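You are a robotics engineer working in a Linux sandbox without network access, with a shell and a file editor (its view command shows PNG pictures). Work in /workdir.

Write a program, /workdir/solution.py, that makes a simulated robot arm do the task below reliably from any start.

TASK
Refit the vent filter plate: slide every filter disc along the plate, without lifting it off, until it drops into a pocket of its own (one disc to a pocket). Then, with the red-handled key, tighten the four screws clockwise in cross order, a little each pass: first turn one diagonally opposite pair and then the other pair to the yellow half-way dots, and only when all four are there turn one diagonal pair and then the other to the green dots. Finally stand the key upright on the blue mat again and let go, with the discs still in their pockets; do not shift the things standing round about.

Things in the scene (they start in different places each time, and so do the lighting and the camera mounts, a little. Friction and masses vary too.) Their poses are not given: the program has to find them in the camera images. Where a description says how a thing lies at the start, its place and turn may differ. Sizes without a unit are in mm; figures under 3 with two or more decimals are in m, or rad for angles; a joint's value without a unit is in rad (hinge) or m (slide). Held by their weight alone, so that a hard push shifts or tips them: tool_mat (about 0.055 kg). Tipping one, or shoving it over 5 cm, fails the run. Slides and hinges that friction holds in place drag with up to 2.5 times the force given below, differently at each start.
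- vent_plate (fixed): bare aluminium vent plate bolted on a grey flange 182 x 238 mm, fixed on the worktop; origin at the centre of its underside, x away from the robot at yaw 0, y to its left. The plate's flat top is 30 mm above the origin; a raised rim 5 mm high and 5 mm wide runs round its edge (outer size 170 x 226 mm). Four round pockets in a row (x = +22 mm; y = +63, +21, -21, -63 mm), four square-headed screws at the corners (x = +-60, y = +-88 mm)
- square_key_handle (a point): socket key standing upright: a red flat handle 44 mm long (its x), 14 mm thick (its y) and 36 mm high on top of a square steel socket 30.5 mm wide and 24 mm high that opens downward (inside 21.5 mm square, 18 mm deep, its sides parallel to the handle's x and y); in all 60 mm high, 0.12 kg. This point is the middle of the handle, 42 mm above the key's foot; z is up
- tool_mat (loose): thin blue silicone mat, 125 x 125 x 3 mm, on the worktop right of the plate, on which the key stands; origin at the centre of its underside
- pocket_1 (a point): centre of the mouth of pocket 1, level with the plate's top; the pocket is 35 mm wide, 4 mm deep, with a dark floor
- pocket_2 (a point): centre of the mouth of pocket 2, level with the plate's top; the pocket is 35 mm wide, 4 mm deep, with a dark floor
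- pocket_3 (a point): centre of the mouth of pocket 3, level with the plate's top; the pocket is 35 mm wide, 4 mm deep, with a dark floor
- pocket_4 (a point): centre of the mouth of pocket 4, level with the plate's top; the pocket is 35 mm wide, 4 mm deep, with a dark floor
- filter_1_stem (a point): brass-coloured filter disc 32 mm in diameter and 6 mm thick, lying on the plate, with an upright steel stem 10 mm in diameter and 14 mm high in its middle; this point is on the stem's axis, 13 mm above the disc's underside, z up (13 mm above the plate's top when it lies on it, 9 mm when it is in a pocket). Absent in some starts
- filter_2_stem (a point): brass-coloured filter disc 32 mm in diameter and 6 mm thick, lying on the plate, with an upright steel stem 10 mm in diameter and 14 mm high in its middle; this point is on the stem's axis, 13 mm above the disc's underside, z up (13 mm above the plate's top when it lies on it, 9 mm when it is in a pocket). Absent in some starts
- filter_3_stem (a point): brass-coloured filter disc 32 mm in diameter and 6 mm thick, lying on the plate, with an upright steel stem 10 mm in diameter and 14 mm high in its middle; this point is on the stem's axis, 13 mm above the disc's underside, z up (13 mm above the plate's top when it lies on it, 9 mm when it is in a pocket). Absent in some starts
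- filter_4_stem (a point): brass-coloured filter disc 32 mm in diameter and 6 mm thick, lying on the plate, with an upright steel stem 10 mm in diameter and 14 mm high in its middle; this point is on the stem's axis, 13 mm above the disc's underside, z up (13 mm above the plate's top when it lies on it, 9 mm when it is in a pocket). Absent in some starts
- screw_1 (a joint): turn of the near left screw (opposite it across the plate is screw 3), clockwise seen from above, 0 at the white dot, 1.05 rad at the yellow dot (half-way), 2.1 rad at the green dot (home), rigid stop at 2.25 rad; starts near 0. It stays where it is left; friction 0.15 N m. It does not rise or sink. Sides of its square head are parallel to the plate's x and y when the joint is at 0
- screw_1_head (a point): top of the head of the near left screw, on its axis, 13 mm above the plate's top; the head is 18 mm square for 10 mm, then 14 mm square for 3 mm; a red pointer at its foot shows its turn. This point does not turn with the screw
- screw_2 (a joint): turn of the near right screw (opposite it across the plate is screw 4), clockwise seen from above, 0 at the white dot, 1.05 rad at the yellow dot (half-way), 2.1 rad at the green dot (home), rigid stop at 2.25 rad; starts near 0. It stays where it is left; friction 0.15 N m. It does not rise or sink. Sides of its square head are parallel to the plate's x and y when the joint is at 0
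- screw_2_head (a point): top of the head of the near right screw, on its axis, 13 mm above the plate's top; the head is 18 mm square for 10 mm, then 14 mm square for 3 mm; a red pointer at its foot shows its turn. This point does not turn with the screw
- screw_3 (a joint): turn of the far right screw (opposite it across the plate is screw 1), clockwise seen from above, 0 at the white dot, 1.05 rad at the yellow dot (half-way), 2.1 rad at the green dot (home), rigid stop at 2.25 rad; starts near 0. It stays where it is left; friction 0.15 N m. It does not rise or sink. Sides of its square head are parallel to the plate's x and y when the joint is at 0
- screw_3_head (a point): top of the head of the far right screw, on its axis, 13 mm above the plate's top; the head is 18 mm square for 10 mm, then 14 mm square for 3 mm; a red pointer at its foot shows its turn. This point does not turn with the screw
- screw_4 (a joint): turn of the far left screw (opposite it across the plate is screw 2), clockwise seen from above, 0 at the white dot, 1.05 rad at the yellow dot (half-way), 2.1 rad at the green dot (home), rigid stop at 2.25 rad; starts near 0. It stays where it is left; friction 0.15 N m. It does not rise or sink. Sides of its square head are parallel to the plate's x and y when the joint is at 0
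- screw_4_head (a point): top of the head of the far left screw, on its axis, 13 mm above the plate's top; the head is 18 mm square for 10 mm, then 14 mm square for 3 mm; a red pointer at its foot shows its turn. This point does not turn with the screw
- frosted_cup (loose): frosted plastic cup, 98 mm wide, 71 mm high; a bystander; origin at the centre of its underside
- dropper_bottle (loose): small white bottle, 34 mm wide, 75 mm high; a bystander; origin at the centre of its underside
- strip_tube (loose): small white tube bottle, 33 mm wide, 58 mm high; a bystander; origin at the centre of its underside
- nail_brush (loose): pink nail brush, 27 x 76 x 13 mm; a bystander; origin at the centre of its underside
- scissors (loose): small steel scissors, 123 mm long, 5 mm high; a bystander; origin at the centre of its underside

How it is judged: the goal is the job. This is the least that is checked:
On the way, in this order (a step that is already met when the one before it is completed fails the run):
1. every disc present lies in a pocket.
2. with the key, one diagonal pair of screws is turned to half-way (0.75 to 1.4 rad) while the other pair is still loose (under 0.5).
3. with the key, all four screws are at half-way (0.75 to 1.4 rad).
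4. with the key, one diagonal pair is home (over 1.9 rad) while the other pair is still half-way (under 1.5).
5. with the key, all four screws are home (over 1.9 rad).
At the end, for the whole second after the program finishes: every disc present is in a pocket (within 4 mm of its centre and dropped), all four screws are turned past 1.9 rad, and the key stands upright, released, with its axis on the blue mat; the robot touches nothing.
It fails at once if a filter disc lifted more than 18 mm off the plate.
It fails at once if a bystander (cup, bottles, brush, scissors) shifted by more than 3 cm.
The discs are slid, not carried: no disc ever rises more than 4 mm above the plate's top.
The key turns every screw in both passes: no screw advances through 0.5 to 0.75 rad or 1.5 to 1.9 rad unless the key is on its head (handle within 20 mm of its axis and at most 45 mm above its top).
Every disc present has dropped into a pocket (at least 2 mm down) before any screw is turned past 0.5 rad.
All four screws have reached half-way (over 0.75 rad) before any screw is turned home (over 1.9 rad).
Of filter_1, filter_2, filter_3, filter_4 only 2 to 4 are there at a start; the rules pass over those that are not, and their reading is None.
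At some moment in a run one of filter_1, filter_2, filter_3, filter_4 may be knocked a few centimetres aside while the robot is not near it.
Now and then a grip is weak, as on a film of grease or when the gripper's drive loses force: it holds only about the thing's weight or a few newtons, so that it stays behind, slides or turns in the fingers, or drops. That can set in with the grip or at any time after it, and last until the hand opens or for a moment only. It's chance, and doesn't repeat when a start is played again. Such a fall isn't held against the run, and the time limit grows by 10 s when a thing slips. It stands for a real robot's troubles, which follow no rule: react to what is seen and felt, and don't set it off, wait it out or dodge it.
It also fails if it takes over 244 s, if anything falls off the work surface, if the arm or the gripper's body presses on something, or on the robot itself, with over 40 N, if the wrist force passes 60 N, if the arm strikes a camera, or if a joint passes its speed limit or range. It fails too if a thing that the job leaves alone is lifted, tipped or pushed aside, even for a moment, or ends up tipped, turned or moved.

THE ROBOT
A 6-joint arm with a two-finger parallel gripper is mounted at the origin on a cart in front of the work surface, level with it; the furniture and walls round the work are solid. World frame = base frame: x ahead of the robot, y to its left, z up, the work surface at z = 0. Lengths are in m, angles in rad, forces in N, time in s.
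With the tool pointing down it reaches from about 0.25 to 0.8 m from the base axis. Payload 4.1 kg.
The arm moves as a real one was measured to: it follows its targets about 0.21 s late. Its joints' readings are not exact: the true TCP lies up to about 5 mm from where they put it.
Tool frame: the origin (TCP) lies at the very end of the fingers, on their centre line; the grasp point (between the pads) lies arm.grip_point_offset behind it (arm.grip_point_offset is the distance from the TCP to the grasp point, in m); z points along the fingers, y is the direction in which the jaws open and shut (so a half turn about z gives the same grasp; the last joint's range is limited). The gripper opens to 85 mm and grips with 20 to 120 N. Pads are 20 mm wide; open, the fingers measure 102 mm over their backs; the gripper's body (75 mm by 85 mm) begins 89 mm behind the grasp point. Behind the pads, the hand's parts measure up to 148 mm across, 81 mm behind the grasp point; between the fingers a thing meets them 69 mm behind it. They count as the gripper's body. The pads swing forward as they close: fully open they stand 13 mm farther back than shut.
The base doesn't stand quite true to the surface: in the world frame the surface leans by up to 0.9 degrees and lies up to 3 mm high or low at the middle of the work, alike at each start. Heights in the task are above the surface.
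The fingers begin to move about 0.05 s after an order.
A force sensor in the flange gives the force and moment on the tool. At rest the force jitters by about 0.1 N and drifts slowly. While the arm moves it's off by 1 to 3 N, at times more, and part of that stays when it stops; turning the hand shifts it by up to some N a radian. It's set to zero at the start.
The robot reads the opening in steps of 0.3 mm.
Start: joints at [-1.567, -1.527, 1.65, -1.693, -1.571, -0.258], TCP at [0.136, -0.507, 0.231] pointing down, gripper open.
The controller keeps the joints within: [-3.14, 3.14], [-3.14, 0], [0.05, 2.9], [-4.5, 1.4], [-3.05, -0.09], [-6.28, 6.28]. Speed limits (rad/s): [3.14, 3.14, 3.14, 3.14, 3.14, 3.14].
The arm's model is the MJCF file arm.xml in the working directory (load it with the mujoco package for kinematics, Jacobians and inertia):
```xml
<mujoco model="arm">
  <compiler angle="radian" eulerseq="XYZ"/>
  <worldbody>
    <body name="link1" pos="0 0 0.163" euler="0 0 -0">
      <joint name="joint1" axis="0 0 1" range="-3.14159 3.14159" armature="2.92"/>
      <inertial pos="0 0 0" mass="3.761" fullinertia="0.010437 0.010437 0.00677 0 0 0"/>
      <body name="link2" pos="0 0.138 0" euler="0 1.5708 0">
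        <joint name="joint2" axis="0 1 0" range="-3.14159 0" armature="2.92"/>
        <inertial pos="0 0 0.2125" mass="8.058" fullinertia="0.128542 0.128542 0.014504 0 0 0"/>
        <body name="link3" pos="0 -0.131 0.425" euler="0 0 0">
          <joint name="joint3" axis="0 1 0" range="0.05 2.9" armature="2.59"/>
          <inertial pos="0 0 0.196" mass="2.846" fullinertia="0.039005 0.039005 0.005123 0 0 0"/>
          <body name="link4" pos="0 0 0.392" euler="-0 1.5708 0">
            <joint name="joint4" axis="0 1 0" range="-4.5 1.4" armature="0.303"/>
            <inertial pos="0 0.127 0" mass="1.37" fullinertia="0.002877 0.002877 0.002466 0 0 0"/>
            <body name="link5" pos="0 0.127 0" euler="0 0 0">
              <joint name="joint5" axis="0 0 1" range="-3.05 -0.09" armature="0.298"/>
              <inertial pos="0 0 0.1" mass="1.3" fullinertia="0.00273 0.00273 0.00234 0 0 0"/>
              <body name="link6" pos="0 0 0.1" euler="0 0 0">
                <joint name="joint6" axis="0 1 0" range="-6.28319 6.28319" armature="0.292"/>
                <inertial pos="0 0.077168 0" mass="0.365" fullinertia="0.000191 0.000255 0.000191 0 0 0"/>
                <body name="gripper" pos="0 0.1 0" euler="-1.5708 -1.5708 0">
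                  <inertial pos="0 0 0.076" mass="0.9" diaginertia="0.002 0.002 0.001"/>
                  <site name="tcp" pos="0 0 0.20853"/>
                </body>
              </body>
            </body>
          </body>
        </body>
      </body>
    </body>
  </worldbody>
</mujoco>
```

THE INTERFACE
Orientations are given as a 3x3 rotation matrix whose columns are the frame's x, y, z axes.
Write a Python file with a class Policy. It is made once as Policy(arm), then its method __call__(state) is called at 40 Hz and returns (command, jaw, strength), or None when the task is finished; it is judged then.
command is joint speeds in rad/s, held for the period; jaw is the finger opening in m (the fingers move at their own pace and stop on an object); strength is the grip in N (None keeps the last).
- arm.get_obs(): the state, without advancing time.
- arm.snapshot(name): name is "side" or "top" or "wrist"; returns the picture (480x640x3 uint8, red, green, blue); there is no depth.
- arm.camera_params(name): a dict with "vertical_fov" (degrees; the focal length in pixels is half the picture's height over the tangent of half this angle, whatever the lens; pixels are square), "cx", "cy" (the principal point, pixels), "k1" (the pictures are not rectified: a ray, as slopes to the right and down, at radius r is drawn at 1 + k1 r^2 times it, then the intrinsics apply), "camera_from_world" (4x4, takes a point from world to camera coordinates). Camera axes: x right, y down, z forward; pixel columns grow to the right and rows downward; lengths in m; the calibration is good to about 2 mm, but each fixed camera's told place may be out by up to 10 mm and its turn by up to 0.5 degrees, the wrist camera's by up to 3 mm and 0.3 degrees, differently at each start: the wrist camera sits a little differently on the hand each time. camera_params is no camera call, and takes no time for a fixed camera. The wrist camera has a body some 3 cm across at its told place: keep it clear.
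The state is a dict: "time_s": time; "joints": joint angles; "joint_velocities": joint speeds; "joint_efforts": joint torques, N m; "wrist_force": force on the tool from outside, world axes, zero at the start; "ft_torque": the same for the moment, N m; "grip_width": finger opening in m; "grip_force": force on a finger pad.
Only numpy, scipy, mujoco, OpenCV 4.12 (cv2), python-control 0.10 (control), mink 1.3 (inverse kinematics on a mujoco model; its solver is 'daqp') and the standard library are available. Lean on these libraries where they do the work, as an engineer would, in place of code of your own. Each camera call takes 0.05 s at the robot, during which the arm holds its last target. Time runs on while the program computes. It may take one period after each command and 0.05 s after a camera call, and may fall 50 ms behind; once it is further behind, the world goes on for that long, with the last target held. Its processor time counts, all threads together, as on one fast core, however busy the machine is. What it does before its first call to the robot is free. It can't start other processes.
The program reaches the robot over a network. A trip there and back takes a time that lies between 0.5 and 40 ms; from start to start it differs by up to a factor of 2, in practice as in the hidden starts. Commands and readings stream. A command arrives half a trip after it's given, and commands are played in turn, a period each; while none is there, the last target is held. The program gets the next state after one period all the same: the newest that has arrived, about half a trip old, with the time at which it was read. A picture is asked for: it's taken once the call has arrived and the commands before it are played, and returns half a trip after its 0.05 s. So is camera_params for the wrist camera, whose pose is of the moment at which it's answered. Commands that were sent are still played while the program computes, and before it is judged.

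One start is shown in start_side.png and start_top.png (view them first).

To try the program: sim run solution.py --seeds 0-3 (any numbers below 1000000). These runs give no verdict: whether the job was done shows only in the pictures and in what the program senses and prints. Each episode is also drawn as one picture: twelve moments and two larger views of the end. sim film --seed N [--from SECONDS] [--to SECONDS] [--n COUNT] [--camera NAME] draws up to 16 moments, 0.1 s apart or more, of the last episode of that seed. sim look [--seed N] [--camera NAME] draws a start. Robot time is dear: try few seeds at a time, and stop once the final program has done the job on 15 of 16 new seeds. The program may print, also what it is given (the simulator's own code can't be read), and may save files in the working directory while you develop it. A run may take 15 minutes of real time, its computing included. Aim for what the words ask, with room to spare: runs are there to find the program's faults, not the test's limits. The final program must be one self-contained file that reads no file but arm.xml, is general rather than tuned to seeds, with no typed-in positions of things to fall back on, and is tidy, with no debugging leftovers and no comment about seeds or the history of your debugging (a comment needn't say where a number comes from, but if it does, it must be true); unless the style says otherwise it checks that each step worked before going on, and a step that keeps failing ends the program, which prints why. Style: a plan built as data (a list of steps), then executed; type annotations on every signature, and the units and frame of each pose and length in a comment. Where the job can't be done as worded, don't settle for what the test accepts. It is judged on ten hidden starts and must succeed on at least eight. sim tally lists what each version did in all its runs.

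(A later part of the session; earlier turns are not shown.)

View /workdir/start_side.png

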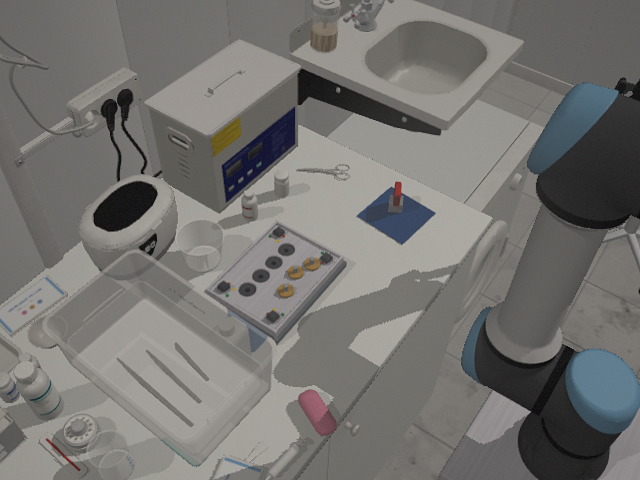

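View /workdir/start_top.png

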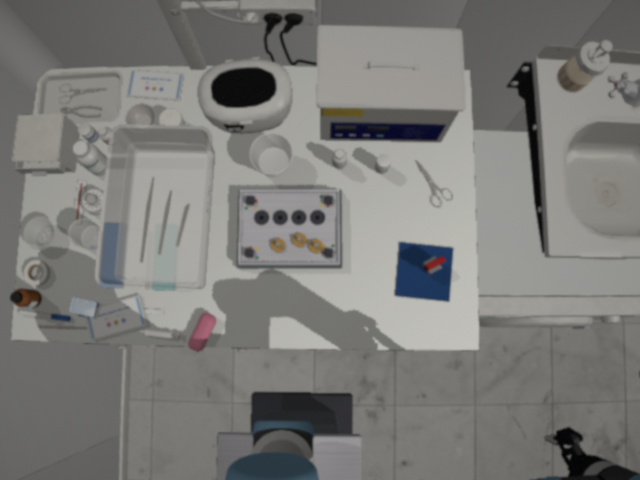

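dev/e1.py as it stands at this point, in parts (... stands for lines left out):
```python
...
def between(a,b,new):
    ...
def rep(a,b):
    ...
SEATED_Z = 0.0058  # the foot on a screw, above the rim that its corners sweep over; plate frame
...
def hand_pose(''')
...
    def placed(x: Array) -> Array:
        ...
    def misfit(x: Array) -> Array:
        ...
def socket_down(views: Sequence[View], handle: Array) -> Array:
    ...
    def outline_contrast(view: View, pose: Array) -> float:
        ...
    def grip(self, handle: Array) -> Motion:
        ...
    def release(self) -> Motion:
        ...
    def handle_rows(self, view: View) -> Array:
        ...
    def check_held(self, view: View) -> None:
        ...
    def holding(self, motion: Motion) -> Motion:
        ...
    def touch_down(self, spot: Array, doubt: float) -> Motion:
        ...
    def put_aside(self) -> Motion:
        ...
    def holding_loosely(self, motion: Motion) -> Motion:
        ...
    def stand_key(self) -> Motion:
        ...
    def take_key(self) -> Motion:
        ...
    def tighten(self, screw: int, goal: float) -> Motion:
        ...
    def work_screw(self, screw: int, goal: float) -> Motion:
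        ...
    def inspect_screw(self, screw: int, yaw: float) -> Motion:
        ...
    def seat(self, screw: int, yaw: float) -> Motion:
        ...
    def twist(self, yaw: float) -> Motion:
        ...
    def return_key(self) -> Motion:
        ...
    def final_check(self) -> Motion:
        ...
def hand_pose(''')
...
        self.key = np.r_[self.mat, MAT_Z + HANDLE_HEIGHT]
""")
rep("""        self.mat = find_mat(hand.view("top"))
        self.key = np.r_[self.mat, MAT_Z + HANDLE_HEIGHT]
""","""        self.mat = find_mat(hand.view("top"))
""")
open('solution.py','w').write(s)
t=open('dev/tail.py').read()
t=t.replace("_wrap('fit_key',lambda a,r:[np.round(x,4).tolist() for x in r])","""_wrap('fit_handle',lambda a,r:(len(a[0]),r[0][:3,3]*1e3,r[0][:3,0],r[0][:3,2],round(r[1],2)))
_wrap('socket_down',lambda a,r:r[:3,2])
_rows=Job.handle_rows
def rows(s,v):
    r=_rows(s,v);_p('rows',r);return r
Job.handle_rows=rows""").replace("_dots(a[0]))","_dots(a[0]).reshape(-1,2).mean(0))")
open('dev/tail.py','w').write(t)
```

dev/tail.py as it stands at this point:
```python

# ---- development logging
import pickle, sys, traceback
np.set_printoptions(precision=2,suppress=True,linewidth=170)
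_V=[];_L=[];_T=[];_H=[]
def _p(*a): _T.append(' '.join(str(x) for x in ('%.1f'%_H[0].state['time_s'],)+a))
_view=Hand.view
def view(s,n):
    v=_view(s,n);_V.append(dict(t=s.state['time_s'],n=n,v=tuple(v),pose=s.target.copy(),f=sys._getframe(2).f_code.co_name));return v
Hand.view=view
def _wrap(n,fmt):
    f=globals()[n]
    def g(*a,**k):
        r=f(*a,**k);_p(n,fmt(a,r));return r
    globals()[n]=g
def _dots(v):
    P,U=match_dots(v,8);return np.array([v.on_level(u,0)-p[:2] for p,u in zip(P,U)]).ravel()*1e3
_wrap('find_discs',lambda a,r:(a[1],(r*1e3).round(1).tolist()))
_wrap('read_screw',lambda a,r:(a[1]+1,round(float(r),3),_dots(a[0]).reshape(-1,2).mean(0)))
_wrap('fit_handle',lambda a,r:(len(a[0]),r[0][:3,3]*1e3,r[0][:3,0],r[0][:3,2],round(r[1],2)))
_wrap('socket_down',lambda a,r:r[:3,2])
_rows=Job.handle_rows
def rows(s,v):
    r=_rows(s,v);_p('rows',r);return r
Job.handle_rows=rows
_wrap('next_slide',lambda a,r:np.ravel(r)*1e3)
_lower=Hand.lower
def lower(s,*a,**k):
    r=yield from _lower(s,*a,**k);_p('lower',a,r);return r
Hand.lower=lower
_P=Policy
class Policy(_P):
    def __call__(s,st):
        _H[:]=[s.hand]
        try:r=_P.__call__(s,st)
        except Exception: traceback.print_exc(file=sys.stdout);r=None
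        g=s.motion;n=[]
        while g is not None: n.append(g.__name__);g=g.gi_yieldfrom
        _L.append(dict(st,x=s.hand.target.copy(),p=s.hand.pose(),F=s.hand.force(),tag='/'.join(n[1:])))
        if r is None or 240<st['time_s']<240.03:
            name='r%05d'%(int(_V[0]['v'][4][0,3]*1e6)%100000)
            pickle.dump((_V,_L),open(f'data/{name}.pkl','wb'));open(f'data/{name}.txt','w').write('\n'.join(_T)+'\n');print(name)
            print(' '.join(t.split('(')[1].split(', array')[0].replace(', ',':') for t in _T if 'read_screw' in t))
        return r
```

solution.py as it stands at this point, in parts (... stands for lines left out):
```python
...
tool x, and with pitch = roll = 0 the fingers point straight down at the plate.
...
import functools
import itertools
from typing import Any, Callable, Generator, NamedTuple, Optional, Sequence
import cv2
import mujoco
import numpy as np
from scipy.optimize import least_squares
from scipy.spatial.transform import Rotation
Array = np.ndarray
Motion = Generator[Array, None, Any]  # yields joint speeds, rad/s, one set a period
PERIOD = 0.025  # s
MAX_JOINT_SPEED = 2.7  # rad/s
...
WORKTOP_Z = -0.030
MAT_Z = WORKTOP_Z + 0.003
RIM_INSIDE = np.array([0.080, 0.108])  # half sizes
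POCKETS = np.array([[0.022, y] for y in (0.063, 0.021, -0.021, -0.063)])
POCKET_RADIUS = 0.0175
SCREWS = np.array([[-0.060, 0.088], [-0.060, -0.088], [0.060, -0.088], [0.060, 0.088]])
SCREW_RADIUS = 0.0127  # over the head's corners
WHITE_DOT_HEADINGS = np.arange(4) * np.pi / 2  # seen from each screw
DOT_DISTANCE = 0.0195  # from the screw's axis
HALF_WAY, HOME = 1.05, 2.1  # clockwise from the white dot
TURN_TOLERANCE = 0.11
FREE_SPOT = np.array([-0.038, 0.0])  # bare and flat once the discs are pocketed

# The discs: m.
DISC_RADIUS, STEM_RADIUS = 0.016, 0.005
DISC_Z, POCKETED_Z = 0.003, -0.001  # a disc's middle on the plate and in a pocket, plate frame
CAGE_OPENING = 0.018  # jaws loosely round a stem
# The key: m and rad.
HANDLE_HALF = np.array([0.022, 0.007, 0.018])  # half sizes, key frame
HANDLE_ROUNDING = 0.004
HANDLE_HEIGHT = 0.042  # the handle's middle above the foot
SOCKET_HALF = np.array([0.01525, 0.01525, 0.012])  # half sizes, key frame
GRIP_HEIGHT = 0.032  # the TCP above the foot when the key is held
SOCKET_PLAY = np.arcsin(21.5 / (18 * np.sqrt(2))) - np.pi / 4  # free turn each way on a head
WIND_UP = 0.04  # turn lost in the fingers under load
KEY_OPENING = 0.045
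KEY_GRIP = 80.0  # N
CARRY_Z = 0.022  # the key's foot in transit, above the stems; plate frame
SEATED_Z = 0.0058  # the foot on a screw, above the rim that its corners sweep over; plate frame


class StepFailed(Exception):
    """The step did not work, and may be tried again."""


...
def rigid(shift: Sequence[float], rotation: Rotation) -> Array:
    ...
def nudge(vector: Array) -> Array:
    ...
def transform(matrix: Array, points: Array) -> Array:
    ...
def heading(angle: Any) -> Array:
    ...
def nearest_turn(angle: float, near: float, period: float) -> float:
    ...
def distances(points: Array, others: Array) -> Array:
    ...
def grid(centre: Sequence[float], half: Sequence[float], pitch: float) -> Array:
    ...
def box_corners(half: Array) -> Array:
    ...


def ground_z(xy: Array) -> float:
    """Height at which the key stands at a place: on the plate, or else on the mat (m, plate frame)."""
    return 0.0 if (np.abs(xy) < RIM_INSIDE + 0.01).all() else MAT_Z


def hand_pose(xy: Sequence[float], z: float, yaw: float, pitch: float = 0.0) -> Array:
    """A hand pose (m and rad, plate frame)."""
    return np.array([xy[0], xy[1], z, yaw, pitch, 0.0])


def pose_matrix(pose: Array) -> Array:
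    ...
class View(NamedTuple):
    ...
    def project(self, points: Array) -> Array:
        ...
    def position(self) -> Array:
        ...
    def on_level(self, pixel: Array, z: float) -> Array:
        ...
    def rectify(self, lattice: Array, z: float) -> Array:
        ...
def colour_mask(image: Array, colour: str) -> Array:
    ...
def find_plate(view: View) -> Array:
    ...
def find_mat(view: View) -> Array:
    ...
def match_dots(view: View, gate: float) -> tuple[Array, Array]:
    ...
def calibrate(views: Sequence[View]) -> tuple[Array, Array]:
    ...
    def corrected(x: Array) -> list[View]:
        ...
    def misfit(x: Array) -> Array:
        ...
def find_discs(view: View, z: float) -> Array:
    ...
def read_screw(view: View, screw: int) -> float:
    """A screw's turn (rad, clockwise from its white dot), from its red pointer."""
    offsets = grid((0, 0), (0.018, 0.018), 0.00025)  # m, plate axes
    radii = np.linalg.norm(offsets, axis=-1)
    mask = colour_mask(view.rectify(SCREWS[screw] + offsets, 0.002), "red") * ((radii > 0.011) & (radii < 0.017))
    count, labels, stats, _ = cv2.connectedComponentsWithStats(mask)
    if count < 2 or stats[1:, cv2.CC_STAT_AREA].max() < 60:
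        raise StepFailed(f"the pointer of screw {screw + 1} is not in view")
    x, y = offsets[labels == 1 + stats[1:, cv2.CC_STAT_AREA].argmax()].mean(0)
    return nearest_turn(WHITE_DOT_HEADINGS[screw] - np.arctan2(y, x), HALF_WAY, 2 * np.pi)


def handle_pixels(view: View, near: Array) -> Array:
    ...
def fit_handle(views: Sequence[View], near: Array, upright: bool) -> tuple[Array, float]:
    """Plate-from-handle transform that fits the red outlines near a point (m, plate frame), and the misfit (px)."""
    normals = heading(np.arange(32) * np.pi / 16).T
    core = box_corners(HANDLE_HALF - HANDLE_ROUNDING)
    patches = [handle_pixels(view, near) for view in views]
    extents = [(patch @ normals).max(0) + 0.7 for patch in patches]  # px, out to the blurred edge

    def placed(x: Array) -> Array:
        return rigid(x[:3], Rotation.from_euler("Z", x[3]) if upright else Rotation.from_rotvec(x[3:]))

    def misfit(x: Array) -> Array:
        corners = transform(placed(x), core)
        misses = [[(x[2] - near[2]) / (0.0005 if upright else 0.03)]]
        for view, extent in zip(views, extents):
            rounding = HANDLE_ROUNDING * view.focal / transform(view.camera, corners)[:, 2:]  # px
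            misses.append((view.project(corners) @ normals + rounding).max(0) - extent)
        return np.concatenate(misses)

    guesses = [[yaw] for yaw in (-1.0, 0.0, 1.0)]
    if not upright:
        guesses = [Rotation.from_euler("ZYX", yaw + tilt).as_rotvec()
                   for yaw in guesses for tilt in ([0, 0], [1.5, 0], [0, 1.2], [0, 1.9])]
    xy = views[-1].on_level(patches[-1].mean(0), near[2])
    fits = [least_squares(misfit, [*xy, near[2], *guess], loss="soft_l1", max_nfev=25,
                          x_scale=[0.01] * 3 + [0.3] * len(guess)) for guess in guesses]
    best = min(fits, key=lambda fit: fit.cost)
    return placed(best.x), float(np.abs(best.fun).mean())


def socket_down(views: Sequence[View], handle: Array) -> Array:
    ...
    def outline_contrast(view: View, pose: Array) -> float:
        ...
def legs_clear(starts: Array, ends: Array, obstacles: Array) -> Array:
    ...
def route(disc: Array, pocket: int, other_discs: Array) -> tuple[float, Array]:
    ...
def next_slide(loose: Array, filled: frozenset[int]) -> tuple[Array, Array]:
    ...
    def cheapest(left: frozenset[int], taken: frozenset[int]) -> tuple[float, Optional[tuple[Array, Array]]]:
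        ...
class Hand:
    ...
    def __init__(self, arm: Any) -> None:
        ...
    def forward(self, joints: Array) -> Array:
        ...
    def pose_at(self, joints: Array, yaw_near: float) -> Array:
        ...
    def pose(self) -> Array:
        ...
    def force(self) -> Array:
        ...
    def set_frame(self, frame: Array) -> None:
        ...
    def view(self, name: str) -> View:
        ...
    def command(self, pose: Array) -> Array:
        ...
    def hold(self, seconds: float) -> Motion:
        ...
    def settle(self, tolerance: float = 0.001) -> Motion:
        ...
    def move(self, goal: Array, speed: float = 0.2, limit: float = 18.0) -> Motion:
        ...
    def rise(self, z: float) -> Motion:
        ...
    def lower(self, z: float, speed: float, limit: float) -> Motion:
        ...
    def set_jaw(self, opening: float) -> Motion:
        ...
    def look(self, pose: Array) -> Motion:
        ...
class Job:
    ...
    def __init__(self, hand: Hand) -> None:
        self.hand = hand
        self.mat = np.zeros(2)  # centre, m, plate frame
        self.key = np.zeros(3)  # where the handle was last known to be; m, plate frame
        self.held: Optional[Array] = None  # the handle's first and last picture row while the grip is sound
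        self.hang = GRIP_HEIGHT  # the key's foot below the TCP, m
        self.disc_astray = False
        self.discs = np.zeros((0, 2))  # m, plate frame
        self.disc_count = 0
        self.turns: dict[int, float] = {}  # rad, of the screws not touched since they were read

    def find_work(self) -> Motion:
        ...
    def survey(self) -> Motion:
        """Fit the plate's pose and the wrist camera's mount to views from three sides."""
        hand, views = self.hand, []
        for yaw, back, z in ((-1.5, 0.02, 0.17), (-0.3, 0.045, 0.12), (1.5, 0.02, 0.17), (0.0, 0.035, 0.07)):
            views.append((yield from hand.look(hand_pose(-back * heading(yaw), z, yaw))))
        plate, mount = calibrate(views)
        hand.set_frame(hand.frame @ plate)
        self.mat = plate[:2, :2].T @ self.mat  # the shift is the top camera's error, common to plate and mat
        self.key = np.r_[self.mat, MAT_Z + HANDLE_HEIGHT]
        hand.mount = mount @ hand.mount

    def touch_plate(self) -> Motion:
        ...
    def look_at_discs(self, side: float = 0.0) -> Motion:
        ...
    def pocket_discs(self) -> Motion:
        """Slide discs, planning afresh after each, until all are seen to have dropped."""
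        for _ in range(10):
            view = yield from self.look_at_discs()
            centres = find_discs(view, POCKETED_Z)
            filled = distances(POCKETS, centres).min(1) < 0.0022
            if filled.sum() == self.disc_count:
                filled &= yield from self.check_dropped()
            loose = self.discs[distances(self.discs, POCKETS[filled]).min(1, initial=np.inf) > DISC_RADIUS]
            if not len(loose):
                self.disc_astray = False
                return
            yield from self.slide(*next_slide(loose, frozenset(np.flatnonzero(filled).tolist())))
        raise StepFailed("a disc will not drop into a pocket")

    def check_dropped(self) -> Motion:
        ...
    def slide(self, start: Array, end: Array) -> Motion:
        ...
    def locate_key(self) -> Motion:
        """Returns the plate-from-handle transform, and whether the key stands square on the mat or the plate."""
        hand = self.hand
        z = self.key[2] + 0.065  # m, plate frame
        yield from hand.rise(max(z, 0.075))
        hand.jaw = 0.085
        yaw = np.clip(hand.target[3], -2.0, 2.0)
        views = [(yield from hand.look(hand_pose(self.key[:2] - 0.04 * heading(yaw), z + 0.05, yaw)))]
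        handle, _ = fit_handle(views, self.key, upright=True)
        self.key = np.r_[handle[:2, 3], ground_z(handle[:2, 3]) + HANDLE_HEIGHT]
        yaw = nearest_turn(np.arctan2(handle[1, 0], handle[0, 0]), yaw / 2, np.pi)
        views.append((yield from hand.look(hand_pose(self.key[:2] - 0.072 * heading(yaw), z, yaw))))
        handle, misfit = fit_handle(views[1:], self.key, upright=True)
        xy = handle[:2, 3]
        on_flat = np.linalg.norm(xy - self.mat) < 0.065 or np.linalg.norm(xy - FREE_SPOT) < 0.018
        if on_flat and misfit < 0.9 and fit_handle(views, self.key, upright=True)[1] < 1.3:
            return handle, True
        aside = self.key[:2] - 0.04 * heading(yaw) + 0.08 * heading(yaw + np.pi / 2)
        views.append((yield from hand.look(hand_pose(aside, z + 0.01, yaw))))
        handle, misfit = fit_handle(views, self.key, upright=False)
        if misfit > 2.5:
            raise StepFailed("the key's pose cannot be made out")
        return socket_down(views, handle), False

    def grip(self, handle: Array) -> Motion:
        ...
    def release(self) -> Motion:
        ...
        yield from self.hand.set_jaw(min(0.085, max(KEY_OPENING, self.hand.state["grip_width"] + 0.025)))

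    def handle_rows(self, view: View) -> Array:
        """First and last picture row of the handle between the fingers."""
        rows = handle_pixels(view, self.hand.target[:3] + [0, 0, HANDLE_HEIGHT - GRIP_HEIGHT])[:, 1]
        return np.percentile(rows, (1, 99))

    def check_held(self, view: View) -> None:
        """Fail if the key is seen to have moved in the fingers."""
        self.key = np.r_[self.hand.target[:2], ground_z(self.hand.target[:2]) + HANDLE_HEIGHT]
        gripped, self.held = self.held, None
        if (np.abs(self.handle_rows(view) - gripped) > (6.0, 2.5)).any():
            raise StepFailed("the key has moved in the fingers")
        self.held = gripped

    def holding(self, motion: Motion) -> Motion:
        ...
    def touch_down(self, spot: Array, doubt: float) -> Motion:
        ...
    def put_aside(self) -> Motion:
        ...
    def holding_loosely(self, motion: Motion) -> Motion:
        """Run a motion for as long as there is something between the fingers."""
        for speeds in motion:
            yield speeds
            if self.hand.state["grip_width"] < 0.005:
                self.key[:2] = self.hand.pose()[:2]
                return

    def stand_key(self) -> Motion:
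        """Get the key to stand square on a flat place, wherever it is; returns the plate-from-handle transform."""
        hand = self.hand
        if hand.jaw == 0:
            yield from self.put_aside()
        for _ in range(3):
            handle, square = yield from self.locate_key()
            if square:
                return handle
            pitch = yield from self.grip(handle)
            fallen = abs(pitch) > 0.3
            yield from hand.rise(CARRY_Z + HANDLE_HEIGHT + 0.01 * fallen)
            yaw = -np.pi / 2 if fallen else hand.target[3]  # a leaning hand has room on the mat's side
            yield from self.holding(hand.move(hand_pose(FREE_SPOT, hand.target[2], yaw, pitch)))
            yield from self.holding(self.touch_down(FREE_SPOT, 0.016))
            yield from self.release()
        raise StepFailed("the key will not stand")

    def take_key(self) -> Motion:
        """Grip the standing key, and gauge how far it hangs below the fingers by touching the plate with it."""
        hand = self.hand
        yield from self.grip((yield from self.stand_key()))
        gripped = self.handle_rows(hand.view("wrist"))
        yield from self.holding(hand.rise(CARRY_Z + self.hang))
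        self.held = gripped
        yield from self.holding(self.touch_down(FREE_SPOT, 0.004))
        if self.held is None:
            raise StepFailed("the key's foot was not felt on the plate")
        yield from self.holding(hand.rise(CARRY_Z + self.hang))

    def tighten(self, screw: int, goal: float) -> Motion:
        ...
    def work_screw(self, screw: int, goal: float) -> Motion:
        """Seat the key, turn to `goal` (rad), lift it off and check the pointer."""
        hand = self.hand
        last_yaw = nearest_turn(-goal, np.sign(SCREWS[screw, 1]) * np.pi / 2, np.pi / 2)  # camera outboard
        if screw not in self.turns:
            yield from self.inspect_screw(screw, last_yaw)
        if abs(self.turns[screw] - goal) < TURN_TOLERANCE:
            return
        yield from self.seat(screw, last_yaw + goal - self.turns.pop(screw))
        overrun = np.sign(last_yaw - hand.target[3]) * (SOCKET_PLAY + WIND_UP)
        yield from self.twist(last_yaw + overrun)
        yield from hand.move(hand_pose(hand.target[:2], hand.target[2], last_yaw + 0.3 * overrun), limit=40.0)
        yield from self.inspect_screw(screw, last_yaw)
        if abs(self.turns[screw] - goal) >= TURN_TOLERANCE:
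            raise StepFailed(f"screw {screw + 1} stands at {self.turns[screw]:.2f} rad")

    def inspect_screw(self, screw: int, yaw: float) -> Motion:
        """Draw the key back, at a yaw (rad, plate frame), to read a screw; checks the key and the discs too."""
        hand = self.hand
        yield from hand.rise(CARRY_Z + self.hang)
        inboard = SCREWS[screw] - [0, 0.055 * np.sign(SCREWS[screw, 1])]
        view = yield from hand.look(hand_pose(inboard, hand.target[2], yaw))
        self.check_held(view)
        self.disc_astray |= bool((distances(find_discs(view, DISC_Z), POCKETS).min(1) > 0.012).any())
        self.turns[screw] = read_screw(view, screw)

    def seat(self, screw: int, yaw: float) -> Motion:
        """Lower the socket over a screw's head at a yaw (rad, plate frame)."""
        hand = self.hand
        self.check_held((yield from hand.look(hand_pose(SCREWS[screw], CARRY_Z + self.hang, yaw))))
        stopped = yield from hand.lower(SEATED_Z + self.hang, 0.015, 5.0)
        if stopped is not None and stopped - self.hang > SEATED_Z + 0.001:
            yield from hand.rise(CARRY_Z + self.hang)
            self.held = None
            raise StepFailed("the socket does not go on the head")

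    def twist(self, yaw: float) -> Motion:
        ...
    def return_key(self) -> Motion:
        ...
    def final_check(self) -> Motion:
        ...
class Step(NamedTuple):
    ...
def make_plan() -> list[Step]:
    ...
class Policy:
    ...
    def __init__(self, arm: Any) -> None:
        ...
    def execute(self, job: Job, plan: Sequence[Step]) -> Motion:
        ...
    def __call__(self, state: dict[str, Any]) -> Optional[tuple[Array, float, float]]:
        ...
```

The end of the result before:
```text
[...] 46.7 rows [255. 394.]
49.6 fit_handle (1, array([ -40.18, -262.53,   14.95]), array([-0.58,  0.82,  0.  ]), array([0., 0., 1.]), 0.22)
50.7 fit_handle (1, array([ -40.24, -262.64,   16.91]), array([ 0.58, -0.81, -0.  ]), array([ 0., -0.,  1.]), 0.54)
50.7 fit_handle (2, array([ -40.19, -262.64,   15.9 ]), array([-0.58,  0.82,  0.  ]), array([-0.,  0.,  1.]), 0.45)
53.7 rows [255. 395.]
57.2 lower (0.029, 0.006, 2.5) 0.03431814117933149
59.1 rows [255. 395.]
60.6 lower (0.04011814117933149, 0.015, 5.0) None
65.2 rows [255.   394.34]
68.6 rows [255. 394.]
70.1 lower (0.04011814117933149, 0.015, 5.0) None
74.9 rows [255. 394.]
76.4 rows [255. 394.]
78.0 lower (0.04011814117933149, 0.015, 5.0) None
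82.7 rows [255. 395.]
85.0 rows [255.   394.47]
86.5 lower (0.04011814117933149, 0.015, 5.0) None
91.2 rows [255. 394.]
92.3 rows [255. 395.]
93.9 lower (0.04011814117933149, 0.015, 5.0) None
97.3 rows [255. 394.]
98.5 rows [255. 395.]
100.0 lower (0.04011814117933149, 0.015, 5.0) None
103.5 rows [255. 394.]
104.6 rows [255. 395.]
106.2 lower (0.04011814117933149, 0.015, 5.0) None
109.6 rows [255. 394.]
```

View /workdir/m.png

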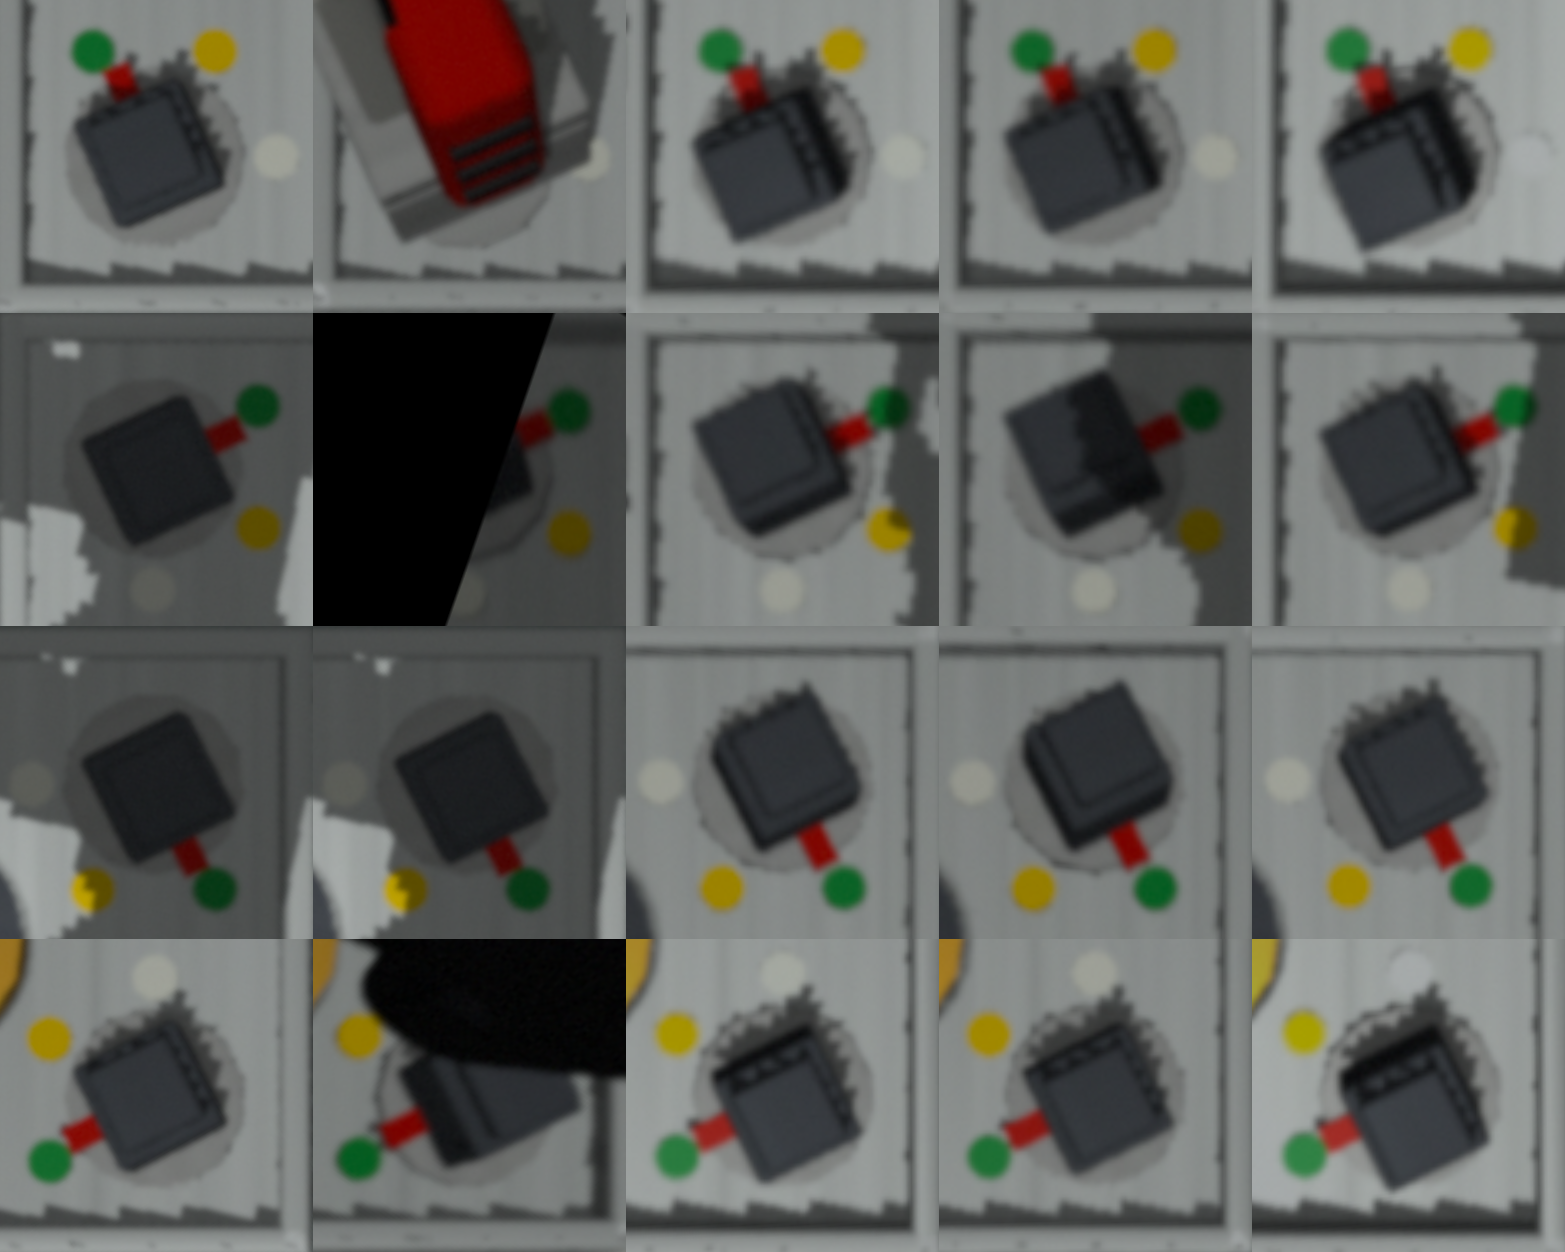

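```bash
cd /workdir; cat > dev/ed.py <<'E'
s=open('solution.py').read()
def between(a,b,new):
    global s
    i=s.index(a);j=s.index(b,i);s=s[:i]+new+s[j:]
def rep(a,b):
    global s
    assert s.count(a)==1,a;s=s.replace(a,b)
def save():
    open('solution.py','w').write(s);open('dev/run.py','w').write(s+open('dev/tail.py').read())
E
cat > dev/e2.py <<'E'
from ed import *
rep("WIND_UP = 0.04  # turn lost in the fingers under load","WIND_UP = 0.115  # turn expected to be lost to give in the fingers and the socket")
rep("KEY_GRIP = 80.0  # N\n","KEY_GRIP = 80.0  # N\nCARRY_SPEED = 0.12  # m/s\n")
rep("""    mask = colour_mask(view.rectify(SCREWS[screw] + offsets, 0.002), "red") * ((radii > 0.011) & (radii < 0.017))
""","""    drifts = [view.on_level(pixel, 0.0) - dot[:2] for dot, pixel in zip(*match_dots(view, 6.0))]
    axis = SCREWS[screw] + (np.median(drifts, 0) if drifts else 0.0)
    mask = colour_mask(view.rectify(axis + offsets, POINTER_Z), "red") * ((radii > 0.011) & (radii < 0.017))
""")
rep("HALF_WAY, HOME =","POINTER_Z = 0.0013\nHALF_WAY, HOME =")
rep("""        return rigid(x[:3], Rotation.from_euler("Z", x[3]) if upright else Rotation.from_rotvec(x[3:]))
""","""        return nudge(np.array([x[0], x[1], near[2], 0, 0, x[2]]) if upright else x)
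""")
rep("""        misses = [[(x[2] - near[2]) / (0.0005 if upright else 0.03)]]
""","""        misses = []
""")
rep("""[Rotation.from_euler("ZYX", yaw + tilt).as_rotvec()
""","""[[near[2], *Rotation.from_euler("ZYX", yaw + tilt).as_rotvec()]
""")
between("    fits = [least_squares(misfit, [*xy","    best = min(fits","""    fits = [least_squares(misfit, [*xy, *guess], loss="soft_l1", max_nfev=30, x_scale="jac") for guess in guesses]
""")
rep("""        self.disc_astray = False
        self.discs =""","""        self.wind_up = np.full(4, WIND_UP)  # rad, corrected for each screw by what a turn achieves
        self.disc_astray = False
        self.discs =""")
rep("""        overrun = np.sign(last_yaw - hand.target[3]) * (SOCKET_PLAY + WIND_UP)
""","""        sense = np.sign(last_yaw - hand.target[3])  # -1 is clockwise
        overrun = sense * (SOCKET_PLAY + self.wind_up[screw])
""")
rep("""        if abs(self.turns[screw] - goal) >= TURN""","""        self.wind_up[screw] = np.clip(self.wind_up[screw] + sense * (self.turns[screw] - goal), 0.03, 0.22)
        if abs(self.turns[screw] - goal) >= TURN""")
between("    def check_held(","    def stand_key(",'''    def slipped(self, reason: str) -> StepFailed:
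        """Halt the hand and note that the key is loose below it; returns the failure to raise."""
        self.hand.target = self.hand.pose()
        self.held, self.key = None, standing_handle(self.hand.target[:2])
        return StepFailed(reason)

    def check_held(self, view: View) -> None:
        """Fail if the key is seen to have moved in the fingers."""
        try:
            shift = np.abs(self.handle_rows(view) - self.held)  # px
        except StepFailed:
            raise self.slipped("the key has left the fingers") from None
        if (shift > (6.0, 3.0)).any():
            raise self.slipped("the key has moved in the fingers")

    def holding(self, motion: Motion) -> Motion:
        """Run a motion, breaking it off if the fingers are felt to lose their hold on the key."""
        hand = self.hand
        width, force = hand.state["grip_width"], hand.state["grip_force"]
        for speeds in motion:
            yield speeds
            if abs(hand.state["grip_width"] - width) > 0.006 or hand.state["grip_force"] < 0.3 * force:
                raise self.slipped("the grip on the key gave way")

    def carry(self, pose: Array) -> Motion:
        """Take the key to a hand pose, glancing at it on the way."""
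        for tick, speeds in enumerate(self.hand.move(pose, CARRY_SPEED, 14.0)):
            yield speeds
            if self.held is not None and tick % 12 == 3:
                self.check_held(self.hand.view("wrist"))

    def touch_down(self, spot: Array, doubt: float) -> Motion:
        """Lower the key until its foot, known to within `doubt` (m), is felt to land on a spot (m, plate frame)."""
        hand = self.hand
        yaw, pitch = hand.target[3:5]
        z = ground_z(spot) + self.hang
        yield from self.carry(hand_pose(spot, hand.target[2], yaw, pitch))
        self.key = standing_handle(spot)
        yield from hand.move(hand_pose(spot, z + doubt, yaw, pitch), 0.06)
        landed = yield from hand.lower(z - 0.003, min(1.5 * doubt, 0.012), 2.5)
        if landed is None:
            self.held = None
        else:
            self.hang = landed - ground_z(spot)

    def put_aside(self) -> Motion:
        """Let go of a badly held key: on the spot if it has come down already, otherwise on a flat place."""
        hand = self.hand
        yield from hand.settle()
        xy = hand.target[:2]
        self.held, self.key = None, standing_handle(xy)
        if hand.state["grip_width"] > 0.005:
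            sag = self.sag(hand.view("wrist")) if abs(hand.target[4]) < 0.1 else 0.0
            if sag < 0.015 and hand.target[2] - self.hang - sag - ground_z(xy) > 0.011:
                spot = self.mat if np.linalg.norm(xy - self.mat) < 0.05 else FREE_SPOT
                yield from hand.rise(ground_z(spot) + CARRY_Z + self.hang + sag)
                yield from self.holding(self.touch_down(spot, sag + 0.008))
        yield from self.release()

    def sag(self, view: View) -> float:
        """Roughly how far (m) the key has slid down the fingers, from the far edge of the handle's top."""
        sags = np.arange(0.0, 0.03, 0.001)
        top = GRIP_HEIGHT - HANDLE_HEIGHT - HANDLE_HALF[2]  # m, tool frame
        edges = np.array([[0.003 - HANDLE_HALF[0], 0.0, top + sag] for sag in sags])  # m, tool frame
        rows = view.project(transform(pose_matrix(self.hand.pose()), edges))[:, 1]
        try:
            return float(sags[np.abs(rows - self.handle_rows(view)[1]).argmin()])
        except StepFailed:
            return float(sags[-1])

''')
rep("def hand_pose(",'''def standing_handle(xy: Array) -> Array:
    """The middle of the handle when the key stands at a place (m, plate frame)."""
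    return np.r_[xy, ground_z(xy) + HANDLE_HEIGHT]


def hand_pose(''')
rep("np.r_[self.mat, MAT_Z + HANDLE_HEIGHT]","standing_handle(self.mat)")
rep("np.r_[handle[:2, 3], ground_z(handle[:2, 3]) + HANDLE_HEIGHT]","standing_handle(handle[:2, 3])")
rep("self.holding(hand.move(hand_pose(FREE_SPOT, hand.target[2], yaw, pitch)))","self.holding(self.carry(hand_pose(FREE_SPOT, hand.target[2], yaw, pitch)))")
rep("""        view = yield from hand.look(hand_pose(inboard, hand.target[2], yaw))
""","""        yield from self.carry(hand_pose(inboard, hand.target[2], yaw))
        yield from hand.settle(0.0005)
        view = hand.view("wrist")
""")
rep("""        self.check_held((yield from hand.look(hand_pose(SCREWS[screw], CARRY_Z + self.hang, yaw))))
""","""        yield from hand.rise(CARRY_Z + self.hang)
        yield from self.carry(hand_pose(SCREWS[screw], CARRY_Z + self.hang, yaw))
        del self.turns[screw]
""")
rep("self.turns.pop(screw)","self.turns[screw]")
rep("""        self.held = gripped
        yield from self.holding(self.touch_down(FREE_SPOT, 0.004))
""","""        self.held = gripped
        yield from self.holding(self.touch_down(FREE_SPOT, 0.004))
""")
t=open('dev/tail.py').read()
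t=t.replace("v=_view(s,n);_V.append(","v=_view(s,n)\n    if sys._getframe(1).f_code.co_name=='carry' and len(_V)>1 and _V[-2]['c']: _V.pop(-2)\n    _V.append(").replace("n=n,","n=n,c=sys._getframe(1).f_code.co_name=='carry',")
open('dev/tail.py','w').write(t)
save()
E
python dev/e2.py; rm data/r*; sim run dev/run.py --seeds 6-11
```

```text
seed 6: ran (155.21 s, 0.96 s of it while the program computed)
  peaks (forces smoothed over 0.04 s; joint_speed as a share of its limit): {'wrist_N': 12.16, 'joint_speed': 0.75}
  printed:
    72.5 s: 'turn screw 1 to the yellow dot', try 1: the key has moved in the fingers
    Done: discs pocketed, screws home, key on the mat.
    r99362
    1:0.028 4:0.054 2:0.187 3:0.189 2:1.03 4:1.012 1:1.038 3:1.023 2:2.11 4:2.08 1:2.107 3:2.104 1:2.114 4:2.074 2:2.111 3:2.112
seed 7: ran (152.32 s, 0.97 s of it while the program computed)
  peaks (forces smoothed over 0.04 s; joint_speed as a share of its limit): {'wrist_N': 12.25, 'joint_speed': 0.76}
  printed:
    70.6 s: 'turn screw 1 to the yellow dot', try 1: the key has moved in the fingers
    Done: discs pocketed, screws home, key on the mat.
    r08239
    1:0.004 4:0.043 2:0.029 3:0.136 2:1.062 4:1.072 1:1.023 3:1.016 2:2.097 4:2.104 1:2.092 3:2.097 1:2.095 4:2.108 2:2.109 3:2.104
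seed 8: ran (157.31 s, 0.88 s of it while the program computed)
  peaks (forces smoothed over 0.04 s; joint_speed as a share of its limit): {'wrist_N': 11.37, 'joint_speed': 0.74}
  printed:
    64.5 s: 'turn screw 1 to the yellow dot', try 1: the key has moved in the fingers
    76.3 s: 'turn screw 1 to the yellow dot', try 2: the grip on the key gave way
    Done: discs pocketed, screws home, key on the mat.
    r28164
    1:0.064 4:0.098 2:0.009 3:0.071 2:1.004 4:1.002 1:1.038 3:0.992 2:2.103 4:2.098 1:2.104 3:2.11 1:2.112 4:2.102 2:2.102 3:2.106
seed 9: ran (116.82 s, 0.92 s of it while the program computed)
  peaks (forces smoothed over 0.04 s; joint_speed as a share of its limit): {'wrist_N': 9.81, 'joint_speed': 0.76}
  printed:
    70.9 s: 'turn screw 4 to the yellow dot', try 1: the key has moved in the fingers
    85.3 s: 'turn screw 4 to the yellow dot', try 2: the key has moved in the fingers
    101.3 s: 'turn screw 4 to the yellow dot', try 3: the key has moved in the fingers
    115.3 s: 'turn screw 4 to the yellow dot', try 4: the key has moved in the fingers
    Stopped: 'turn screw 4 to the yellow dot' failed 4 times.
    r37314
    1:0.095 4:0.013 2:0.15 3:0.031 2:1.006
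seed 10: ran (134.06 s, 1.13 s of it while the program computed)
  peaks (forces smoothed over 0.04 s; joint_speed as a share of its limit): {'wrist_N': 10.57, 'joint_speed': 0.75}
  printed:
    37.2 s: 'take the key', try 1: the grip on the key gave way
    Done: discs pocketed, screws home, key on the mat.
    r22257
    1:0.18 4:0.031 2:0.117 3:0.052 2:1.006 4:1.017 1:1.005 3:0.997 2:2.078 4:2.102 1:2.104 3:2.1 1:2.11 4:2.108 2:2.08 3:2.113
seed 11: ran (129.1 s, 1.24 s of it while the program computed)
  peaks (forces smoothed over 0.04 s; joint_speed as a share of its limit): {'wrist_N': 9.86, 'joint_speed': 0.73}
  printed:
    Done: discs pocketed, screws home, key on the mat.
    r20614
    1:0.185 4:0.127 2:0.084 3:0.023 2:1.037 4:1.06 1:1.011 3:1.003 2:2.113 4:2.099 1:2.11 3:2.113 1:2.114 4:2.103 2:2.12 3:2.127
seed 6 drawn, picture: /workdir/pics/film_17_6.png
seed 7 drawn, picture: /workdir/pics/film_17_7.png
seed 8 drawn, picture: /workdir/pics/film_17_8.png
seed 9 drawn, picture: /workdir/pics/film_17_9.png
seed 10 drawn, picture: /workdir/pics/film_17_10.png
seed 11 drawn, picture: /workdir/pics/film_17_11.png
6 run
```

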